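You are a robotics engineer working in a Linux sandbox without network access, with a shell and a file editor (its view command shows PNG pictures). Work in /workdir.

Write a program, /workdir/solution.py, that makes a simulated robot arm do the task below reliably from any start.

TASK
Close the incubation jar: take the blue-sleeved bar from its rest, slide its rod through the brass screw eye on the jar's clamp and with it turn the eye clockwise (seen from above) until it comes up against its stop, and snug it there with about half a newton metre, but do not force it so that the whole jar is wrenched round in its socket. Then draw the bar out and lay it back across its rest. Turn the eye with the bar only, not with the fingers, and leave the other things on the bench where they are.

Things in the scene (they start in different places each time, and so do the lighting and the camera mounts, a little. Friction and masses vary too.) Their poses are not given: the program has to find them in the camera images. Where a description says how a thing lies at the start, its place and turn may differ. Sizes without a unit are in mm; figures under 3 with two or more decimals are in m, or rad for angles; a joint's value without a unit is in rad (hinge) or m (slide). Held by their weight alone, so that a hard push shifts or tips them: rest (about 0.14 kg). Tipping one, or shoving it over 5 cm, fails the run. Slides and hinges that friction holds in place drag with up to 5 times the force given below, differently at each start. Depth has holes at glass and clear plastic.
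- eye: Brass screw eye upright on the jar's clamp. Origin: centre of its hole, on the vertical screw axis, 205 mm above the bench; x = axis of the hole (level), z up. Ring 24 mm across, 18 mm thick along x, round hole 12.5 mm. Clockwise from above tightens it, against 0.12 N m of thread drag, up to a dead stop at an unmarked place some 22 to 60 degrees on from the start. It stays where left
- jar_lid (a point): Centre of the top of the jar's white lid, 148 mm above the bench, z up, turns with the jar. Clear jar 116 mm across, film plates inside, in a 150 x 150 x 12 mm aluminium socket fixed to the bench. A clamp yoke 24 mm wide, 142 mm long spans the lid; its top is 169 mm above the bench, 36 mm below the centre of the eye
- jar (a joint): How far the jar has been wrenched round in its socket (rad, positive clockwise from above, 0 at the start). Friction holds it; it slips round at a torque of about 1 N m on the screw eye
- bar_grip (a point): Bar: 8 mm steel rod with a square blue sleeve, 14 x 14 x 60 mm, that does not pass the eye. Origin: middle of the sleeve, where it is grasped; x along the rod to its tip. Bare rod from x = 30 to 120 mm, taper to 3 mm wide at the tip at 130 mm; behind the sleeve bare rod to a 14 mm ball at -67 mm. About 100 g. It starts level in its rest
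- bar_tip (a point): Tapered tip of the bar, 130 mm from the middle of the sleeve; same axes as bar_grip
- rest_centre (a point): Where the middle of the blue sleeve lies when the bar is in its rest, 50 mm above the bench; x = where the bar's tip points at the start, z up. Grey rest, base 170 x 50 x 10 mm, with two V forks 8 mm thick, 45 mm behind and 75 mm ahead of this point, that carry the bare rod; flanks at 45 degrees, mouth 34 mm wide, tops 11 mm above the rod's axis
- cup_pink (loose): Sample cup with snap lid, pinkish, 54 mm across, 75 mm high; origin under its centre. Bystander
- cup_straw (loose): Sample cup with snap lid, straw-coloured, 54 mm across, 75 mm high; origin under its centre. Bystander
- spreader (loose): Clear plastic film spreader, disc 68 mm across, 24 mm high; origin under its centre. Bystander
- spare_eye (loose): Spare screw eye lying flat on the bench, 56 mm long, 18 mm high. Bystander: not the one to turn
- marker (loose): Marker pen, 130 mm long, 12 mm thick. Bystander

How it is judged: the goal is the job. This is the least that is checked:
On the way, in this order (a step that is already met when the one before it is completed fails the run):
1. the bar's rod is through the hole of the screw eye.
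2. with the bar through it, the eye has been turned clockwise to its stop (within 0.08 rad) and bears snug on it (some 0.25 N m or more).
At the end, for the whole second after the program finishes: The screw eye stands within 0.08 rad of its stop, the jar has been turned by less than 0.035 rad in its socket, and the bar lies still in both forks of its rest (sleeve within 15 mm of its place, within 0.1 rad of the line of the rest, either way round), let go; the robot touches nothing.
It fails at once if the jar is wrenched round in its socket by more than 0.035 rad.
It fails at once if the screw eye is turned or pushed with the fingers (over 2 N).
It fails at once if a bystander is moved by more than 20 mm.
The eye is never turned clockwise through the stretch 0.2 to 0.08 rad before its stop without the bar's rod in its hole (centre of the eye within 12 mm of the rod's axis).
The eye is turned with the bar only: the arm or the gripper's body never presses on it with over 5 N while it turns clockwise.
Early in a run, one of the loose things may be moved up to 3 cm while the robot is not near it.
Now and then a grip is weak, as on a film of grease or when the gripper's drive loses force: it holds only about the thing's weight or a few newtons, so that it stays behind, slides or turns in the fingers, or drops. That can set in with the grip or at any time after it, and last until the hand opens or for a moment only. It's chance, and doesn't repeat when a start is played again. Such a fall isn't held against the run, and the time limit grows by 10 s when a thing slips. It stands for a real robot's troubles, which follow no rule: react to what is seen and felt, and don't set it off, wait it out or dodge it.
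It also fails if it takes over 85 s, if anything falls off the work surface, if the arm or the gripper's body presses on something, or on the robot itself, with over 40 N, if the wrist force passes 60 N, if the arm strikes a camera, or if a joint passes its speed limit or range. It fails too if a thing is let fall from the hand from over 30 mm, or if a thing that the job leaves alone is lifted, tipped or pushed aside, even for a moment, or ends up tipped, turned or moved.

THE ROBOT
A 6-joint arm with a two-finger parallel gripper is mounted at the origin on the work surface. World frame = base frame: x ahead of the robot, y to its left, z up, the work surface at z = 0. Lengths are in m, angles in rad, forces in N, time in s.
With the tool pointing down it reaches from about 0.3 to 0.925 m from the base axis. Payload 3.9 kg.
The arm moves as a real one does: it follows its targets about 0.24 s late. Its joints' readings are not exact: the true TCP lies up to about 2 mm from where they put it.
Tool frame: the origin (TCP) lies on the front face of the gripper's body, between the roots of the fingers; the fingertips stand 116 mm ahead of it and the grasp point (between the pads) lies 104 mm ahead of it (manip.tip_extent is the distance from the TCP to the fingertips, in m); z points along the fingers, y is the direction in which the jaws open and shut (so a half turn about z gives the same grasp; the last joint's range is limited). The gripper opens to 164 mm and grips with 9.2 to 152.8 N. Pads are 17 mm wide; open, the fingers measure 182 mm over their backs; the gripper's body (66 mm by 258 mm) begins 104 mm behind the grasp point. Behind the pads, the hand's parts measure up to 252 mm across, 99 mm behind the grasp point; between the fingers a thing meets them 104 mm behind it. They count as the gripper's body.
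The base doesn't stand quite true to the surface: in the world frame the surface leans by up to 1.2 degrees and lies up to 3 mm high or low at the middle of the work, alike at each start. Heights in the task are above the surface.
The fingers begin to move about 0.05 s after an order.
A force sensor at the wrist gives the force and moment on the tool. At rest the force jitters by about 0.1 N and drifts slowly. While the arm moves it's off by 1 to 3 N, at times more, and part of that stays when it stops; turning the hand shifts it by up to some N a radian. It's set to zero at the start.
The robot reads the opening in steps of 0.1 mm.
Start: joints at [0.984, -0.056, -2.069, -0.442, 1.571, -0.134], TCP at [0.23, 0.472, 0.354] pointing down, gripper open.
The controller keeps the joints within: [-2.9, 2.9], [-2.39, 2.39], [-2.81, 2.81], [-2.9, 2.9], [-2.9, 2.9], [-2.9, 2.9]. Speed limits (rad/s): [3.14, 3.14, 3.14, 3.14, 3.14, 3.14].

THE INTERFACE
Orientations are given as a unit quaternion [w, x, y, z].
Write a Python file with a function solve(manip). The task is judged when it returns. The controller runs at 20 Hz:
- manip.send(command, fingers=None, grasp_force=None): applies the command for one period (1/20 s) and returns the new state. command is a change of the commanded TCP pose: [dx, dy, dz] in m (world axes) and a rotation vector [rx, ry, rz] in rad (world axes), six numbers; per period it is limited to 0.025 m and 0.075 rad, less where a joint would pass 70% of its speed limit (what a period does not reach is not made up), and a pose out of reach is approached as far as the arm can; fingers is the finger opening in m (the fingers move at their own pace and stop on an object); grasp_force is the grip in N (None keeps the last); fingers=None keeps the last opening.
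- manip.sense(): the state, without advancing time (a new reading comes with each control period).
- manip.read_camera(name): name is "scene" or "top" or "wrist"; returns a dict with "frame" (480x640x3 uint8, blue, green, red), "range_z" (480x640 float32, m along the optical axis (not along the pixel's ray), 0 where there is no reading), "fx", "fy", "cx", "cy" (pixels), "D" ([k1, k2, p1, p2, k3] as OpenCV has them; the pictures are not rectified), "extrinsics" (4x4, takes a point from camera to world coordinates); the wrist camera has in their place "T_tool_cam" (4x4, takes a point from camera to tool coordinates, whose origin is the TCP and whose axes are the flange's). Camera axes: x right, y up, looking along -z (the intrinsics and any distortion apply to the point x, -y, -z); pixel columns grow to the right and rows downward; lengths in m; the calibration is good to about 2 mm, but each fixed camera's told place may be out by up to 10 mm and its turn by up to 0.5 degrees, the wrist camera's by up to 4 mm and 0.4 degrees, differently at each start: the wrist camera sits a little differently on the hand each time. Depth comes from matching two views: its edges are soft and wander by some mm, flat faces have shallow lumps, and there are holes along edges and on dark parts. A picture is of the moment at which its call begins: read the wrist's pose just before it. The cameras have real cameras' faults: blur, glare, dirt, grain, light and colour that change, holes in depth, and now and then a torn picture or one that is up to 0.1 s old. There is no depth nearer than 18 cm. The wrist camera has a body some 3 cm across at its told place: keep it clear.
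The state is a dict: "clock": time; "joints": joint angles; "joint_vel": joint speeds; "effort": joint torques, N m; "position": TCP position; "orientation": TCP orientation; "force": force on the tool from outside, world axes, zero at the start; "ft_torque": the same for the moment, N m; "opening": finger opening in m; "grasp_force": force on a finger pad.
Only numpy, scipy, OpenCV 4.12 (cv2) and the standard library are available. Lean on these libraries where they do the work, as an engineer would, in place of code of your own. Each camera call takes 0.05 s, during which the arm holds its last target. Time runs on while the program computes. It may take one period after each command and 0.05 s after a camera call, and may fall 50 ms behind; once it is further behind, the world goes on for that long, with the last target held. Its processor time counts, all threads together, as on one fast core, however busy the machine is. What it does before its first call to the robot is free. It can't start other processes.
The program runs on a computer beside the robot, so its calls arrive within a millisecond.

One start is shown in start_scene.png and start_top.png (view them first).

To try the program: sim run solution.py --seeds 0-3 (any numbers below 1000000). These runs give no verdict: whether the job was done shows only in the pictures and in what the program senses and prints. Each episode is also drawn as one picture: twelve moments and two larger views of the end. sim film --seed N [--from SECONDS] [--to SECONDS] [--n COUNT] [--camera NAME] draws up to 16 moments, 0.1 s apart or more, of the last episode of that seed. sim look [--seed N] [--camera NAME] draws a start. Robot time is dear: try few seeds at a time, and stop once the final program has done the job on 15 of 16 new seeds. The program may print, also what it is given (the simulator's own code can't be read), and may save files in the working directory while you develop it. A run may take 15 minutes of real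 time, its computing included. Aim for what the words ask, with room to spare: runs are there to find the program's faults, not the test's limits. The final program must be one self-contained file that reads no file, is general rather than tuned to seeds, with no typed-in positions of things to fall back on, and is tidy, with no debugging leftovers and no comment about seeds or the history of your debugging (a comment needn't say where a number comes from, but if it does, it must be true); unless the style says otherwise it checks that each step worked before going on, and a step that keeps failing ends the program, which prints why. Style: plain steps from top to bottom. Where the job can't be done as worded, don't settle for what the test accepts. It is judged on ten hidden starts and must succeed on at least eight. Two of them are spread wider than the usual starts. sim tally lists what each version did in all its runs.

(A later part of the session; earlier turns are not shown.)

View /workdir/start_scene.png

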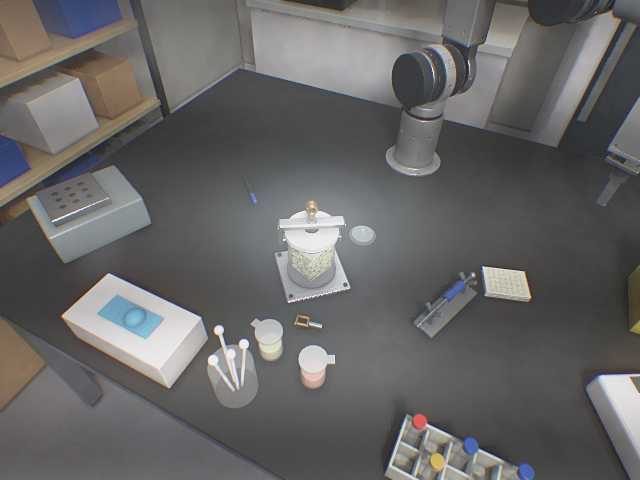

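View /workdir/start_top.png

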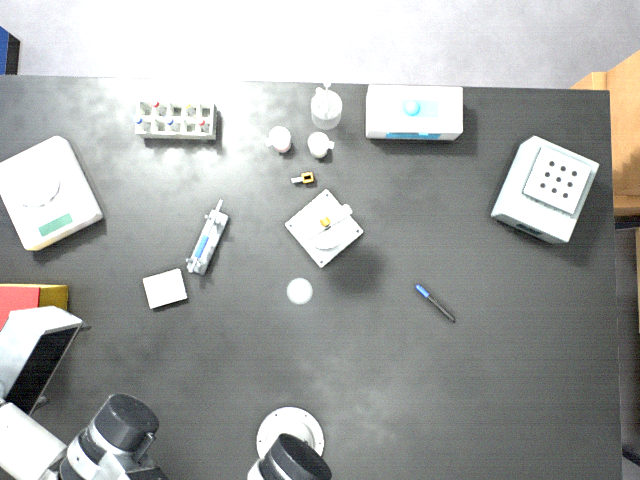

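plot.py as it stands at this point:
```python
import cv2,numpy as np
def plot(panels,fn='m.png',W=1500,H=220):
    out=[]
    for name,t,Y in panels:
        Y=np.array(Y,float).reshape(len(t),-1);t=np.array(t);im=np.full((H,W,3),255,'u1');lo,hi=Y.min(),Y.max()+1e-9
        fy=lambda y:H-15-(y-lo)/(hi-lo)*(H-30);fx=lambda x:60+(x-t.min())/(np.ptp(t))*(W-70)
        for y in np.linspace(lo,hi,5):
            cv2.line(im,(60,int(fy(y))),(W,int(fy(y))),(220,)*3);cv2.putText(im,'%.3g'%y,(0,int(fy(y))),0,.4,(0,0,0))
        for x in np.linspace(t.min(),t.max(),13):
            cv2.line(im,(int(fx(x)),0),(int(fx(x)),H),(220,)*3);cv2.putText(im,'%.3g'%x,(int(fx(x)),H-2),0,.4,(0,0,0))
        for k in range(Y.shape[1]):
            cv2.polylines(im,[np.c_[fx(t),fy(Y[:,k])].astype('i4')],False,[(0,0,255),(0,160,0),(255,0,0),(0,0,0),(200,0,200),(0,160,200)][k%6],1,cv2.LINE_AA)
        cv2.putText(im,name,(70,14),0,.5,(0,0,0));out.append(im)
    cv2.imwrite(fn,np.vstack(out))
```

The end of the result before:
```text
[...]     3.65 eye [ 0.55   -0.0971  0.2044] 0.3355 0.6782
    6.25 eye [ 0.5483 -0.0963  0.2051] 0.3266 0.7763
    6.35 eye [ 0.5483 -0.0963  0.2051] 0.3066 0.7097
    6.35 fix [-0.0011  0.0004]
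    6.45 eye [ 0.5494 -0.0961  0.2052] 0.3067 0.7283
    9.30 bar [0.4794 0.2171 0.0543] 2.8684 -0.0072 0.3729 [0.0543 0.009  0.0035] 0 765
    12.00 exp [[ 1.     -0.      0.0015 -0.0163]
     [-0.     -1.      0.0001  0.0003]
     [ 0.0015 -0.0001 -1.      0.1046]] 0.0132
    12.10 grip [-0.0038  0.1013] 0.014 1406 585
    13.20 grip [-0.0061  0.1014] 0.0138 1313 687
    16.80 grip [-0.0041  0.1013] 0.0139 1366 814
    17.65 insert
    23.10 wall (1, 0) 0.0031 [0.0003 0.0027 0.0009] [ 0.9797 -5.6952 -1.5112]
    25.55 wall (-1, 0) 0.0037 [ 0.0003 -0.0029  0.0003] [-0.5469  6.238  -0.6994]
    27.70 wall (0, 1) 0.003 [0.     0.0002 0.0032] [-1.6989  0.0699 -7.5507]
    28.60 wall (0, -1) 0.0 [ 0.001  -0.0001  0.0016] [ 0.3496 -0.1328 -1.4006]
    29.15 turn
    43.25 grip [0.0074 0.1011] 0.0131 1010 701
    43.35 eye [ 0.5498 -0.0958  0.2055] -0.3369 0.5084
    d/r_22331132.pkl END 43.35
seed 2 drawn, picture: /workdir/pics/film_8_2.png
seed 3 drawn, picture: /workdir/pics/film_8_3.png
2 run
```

```bash
cd /workdir; cat > v3.py <<'E'
import pickle,sys,numpy as np
from plot import plot
pan=[]
for f in sys.argv[1:]:
    H=pickle.load(open(f,'rb'))['H'];t=H[:,0]
    pan+=[('tq,Mz',t,H[:,[3,10]]),('f',t,H[:,4:7]),('y z',t,H[:,7:9]*1e3),('lag',t,H[:,2]-H[:,1]),('open',t,H[:,9]*1e3)]
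    i=np.argmax(H[:,3]);print(np.round(H[i-22:i+50:2,:7],3))
plot(pan,H=140)
E
python3 v3.py d/r_22330970.pkl d/r_22331132.pkl
```

View /workdir/m.png

View /workdir/pics/film_8_2.png

```text
[[ 3.830e+01 -9.950e-01 -9.720e-01  5.230e-01 -4.550e-01 -3.232e+00
   2.480e-01]
 [ 3.840e+01 -1.005e+00 -9.820e-01  5.830e-01 -3.470e-01 -3.506e+00
   5.670e-01]
 [ 3.850e+01 -1.015e+00 -9.920e-01  6.950e-01 -6.050e-01 -4.443e+00
   5.450e-01]
 [ 3.860e+01 -1.025e+00 -1.002e+00  7.200e-01 -1.053e+00 -4.466e+00
   6.900e-01]
 [ 3.870e+01 -1.025e+00 -1.011e+00  8.320e-01 -9.400e-01 -5.483e+00
   5.150e-01]
 [ 3.880e+01 -1.025e+00 -1.018e+00  8.640e-01 -1.251e+00 -5.387e+00
   2.740e-01]
 [ 3.890e+01 -1.025e+00 -1.022e+00  9.070e-01 -1.141e+00 -5.735e+00
   5.500e-01]
 [ 3.900e+01 -1.025e+00 -1.023e+00  9.050e-01 -1.019e+00 -5.631e+00
   5.450e-01]
 [ 3.910e+01 -1.025e+00 -1.024e+00  9.100e-01 -9.140e-01 -5.614e+00
   3.960e-01]
 [ 3.920e+01 -1.025e+00 -1.024e+00  9.150e-01 -9.900e-01 -5.683e+00
   4.930e-01]
 [ 3.930e+01 -1.025e+00 -1.025e+00  9.150e-01 -8.540e-01 -5.698e+00
   2.300e-01]
 [ 3.940e+01 -1.025e+00 -1.025e+00  9.480e-01 -1.018e+00 -5.843e+00
   4.450e-01]
 [ 3.950e+01 -1.025e+00 -1.025e+00  9.370e-01 -8.630e-01 -5.754e+00
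   3.590e-01]
 [ 3.960e+01 -1.025e+00 -1.025e+00  9.310e-01 -1.002e+00 -5.781e+00
   6.820e-01]
 [ 3.970e+01 -1.023e+00 -1.025e+00  9.140e-01 -9.790e-01 -5.726e+00
   3.990e-01]
 [ 3.980e+01 -1.018e+00 -1.025e+00  9.350e-01 -8.750e-01 -5.795e+00
   3.220e-01]
 [ 3.990e+01 -1.013e+00 -1.023e+00  9.090e-01 -1.215e+00 -6.474e+00
   3.840e-01]
 [ 4.000e+01 -1.008e+00 -1.019e+00  9.160e-01 -1.400e+00 -8.018e+00
   4.770e-01]
 [ 4.010e+01 -1.003e+00 -1.015e+00  8.470e-01 -1.523e+00 -8.245e+00
   1.231e+00]
 [ 4.020e+01 -9.980e-01 -1.010e+00  8.010e-01 -3.520e-01 -7.538e+00
   1.172e+00]
 [ 4.030e+01 -9.930e-01 -1.005e+00  6.930e-01  1.240e-01 -6.050e+00
   8.360e-01]
 [ 4.040e+01 -9.880e-01 -1.000e+00  6.220e-01  9.740e-01 -5.405e+00
   4.600e-01]
 [ 4.050e+01 -9.830e-01 -9.950e-01  6.320e-01  8.250e-01 -5.711e+00
   2.050e-01]
 [ 4.060e+01 -9.780e-01 -9.900e-01  5.630e-01  1.347e+00 -5.277e+00
  -2.500e-02]
 [ 4.070e+01 -9.730e-01 -9.850e-01  5.230e-01  1.027e+00 -5.048e+00
   6.000e-03]
 [ 4.080e+01 -9.680e-01 -9.800e-01  4.610e-01  6.280e-01 -4.113e+00
  -2.420e-01]
 [ 4.090e+01 -9.630e-01 -9.740e-01  3.990e-01  5.430e-01 -3.013e+00
  -7.740e-01]
 [ 4.100e+01 -9.580e-01 -9.690e-01  3.470e-01  8.510e-01 -1.963e+00
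  -1.122e+00]
 [ 4.110e+01 -9.530e-01 -9.640e-01  3.430e-01  9.640e-01 -1.634e+00
  -1.680e+00]
 [ 4.120e+01 -9.480e-01 -9.590e-01  2.880e-01  9.470e-01 -7.870e-01
  -1.634e+00]
 [ 4.130e+01 -9.430e-01 -9.540e-01  2.320e-01  8.540e-01 -1.180e-01
  -1.742e+00]
 [ 4.140e+01 -9.380e-01 -9.490e-01  2.380e-01  4.540e-01  2.600e-01
  -1.658e+00]
 [ 4.150e+01 -9.330e-01 -9.440e-01  1.940e-01  5.050e-01  7.340e-01
  -1.952e+00]
 [ 4.160e+01 -9.280e-01 -9.390e-01  1.710e-01  1.700e-01  1.136e+00
  -1.767e+00]
 [ 4.170e+01 -9.230e-01 -9.340e-01  1.390e-01  7.300e-02  1.326e+00
  -1.719e+00]
 [ 4.180e+01 -9.180e-01 -9.290e-01  1.400e-01 -2.500e-01  1.359e+00
  -1.964e+00]]
[[ 3.915e+01 -1.000e+00 -9.770e-01  3.100e-01 -1.824e+00 -7.940e-01
   2.760e-01]
 [ 3.925e+01 -1.010e+00 -9.870e-01  3.710e-01 -1.995e+00 -1.174e+00
   3.560e-01]
 [ 3.935e+01 -1.020e+00 -9.970e-01  4.560e-01 -1.576e+00 -1.802e+00
   2.400e-02]
 [ 3.945e+01 -1.030e+00 -1.007e+00  5.490e-01 -1.435e+00 -2.498e+00
  -1.470e-01]
 [ 3.955e+01 -1.040e+00 -1.017e+00  6.200e-01 -1.732e+00 -2.902e+00
   2.330e-01]
 [ 3.965e+01 -1.050e+00 -1.027e+00  7.170e-01 -1.957e+00 -3.472e+00
   4.570e-01]
 [ 3.975e+01 -1.050e+00 -1.037e+00  8.190e-01 -1.279e+00 -4.145e+00
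   1.830e-01]
 [ 3.985e+01 -1.050e+00 -1.043e+00  8.670e-01 -1.421e+00 -4.609e+00
  -1.620e-01]
 [ 3.995e+01 -1.050e+00 -1.047e+00  8.970e-01 -1.372e+00 -4.848e+00
  -5.500e-02]
 [ 4.005e+01 -1.050e+00 -1.048e+00  9.100e-01 -1.376e+00 -4.941e+00
  -8.900e-02]
 [ 4.015e+01 -1.050e+00 -1.049e+00  9.370e-01 -1.121e+00 -5.001e+00
  -3.210e-01]
 [ 4.025e+01 -1.050e+00 -1.050e+00  9.410e-01 -1.130e+00 -5.112e+00
  -3.060e-01]
 [ 4.035e+01 -1.050e+00 -1.050e+00  9.280e-01 -1.094e+00 -5.180e+00
  -5.180e-01]
 [ 4.045e+01 -1.050e+00 -1.050e+00  9.300e-01 -1.073e+00 -5.068e+00
  -4.120e-01]
 [ 4.055e+01 -1.050e+00 -1.050e+00  9.340e-01 -1.374e+00 -5.619e+00
  -3.360e-01]
 [ 4.065e+01 -1.050e+00 -1.050e+00  9.180e-01 -1.259e+00 -5.622e+00
  -5.400e-02]
 [ 4.075e+01 -1.047e+00 -1.050e+00  9.200e-01 -9.690e-01 -5.816e+00
  -1.510e-01]
 [ 4.085e+01 -1.042e+00 -1.050e+00  9.110e-01 -8.800e-01 -5.787e+00
  -2.810e-01]
 [ 4.095e+01 -1.037e+00 -1.047e+00  9.020e-01 -7.780e-01 -6.771e+00
  -1.080e-01]
 [ 4.105e+01 -1.032e+00 -1.044e+00  9.040e-01 -1.199e+00 -8.543e+00
  -8.700e-02]
 [ 4.115e+01 -1.028e+00 -1.039e+00  8.770e-01 -3.540e+00 -9.464e+00
   1.910e-01]
 [ 4.125e+01 -1.023e+00 -1.034e+00  8.150e-01 -6.006e+00 -9.546e+00
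   4.570e-01]
 [ 4.135e+01 -1.018e+00 -1.030e+00  7.360e-01 -5.582e+00 -9.083e+00
   1.110e-01]
 [ 4.145e+01 -1.013e+00 -1.025e+00  6.910e-01 -5.585e+00 -8.732e+00
  -5.900e-02]
 [ 4.155e+01 -1.008e+00 -1.020e+00  6.300e-01 -6.030e+00 -7.982e+00
  -3.630e-01]
 [ 4.165e+01 -1.003e+00 -1.015e+00  5.890e-01 -6.087e+00 -7.483e+00
  -2.610e-01]
 [ 4.175e+01 -9.980e-01 -1.010e+00  5.660e-01 -5.430e+00 -7.680e+00
  -3.420e-01]
 [ 4.185e+01 -9.930e-01 -1.005e+00  5.080e-01 -5.308e+00 -7.398e+00
  -2.410e-01]
 [ 4.195e+01 -9.880e-01 -1.000e+00  4.840e-01 -5.593e+00 -6.979e+00
  -7.800e-02]
 [ 4.205e+01 -9.830e-01 -9.950e-01  4.750e-01 -5.111e+00 -7.036e+00
  -6.600e-01]
 [ 4.215e+01 -9.780e-01 -9.900e-01  3.970e-01 -4.732e+00 -6.484e+00
  -9.910e-01]
 [ 4.225e+01 -9.730e-01 -9.850e-01  3.890e-01 -4.537e+00 -6.363e+00
  -1.212e+00]
 [ 4.235e+01 -9.680e-01 -9.800e-01  3.560e-01 -4.526e+00 -5.952e+00
  -1.263e+00]
 [ 4.245e+01 -9.630e-01 -9.750e-01  2.850e-01 -4.071e+00 -5.396e+00
  -1.573e+00]
 [ 4.255e+01 -9.580e-01 -9.700e-01  3.010e-01 -3.763e+00 -5.397e+00
  -1.250e+00]
 [ 4.265e+01 -9.530e-01 -9.650e-01  2.450e-01 -3.861e+00 -5.030e+00
  -1.353e+00]]
```

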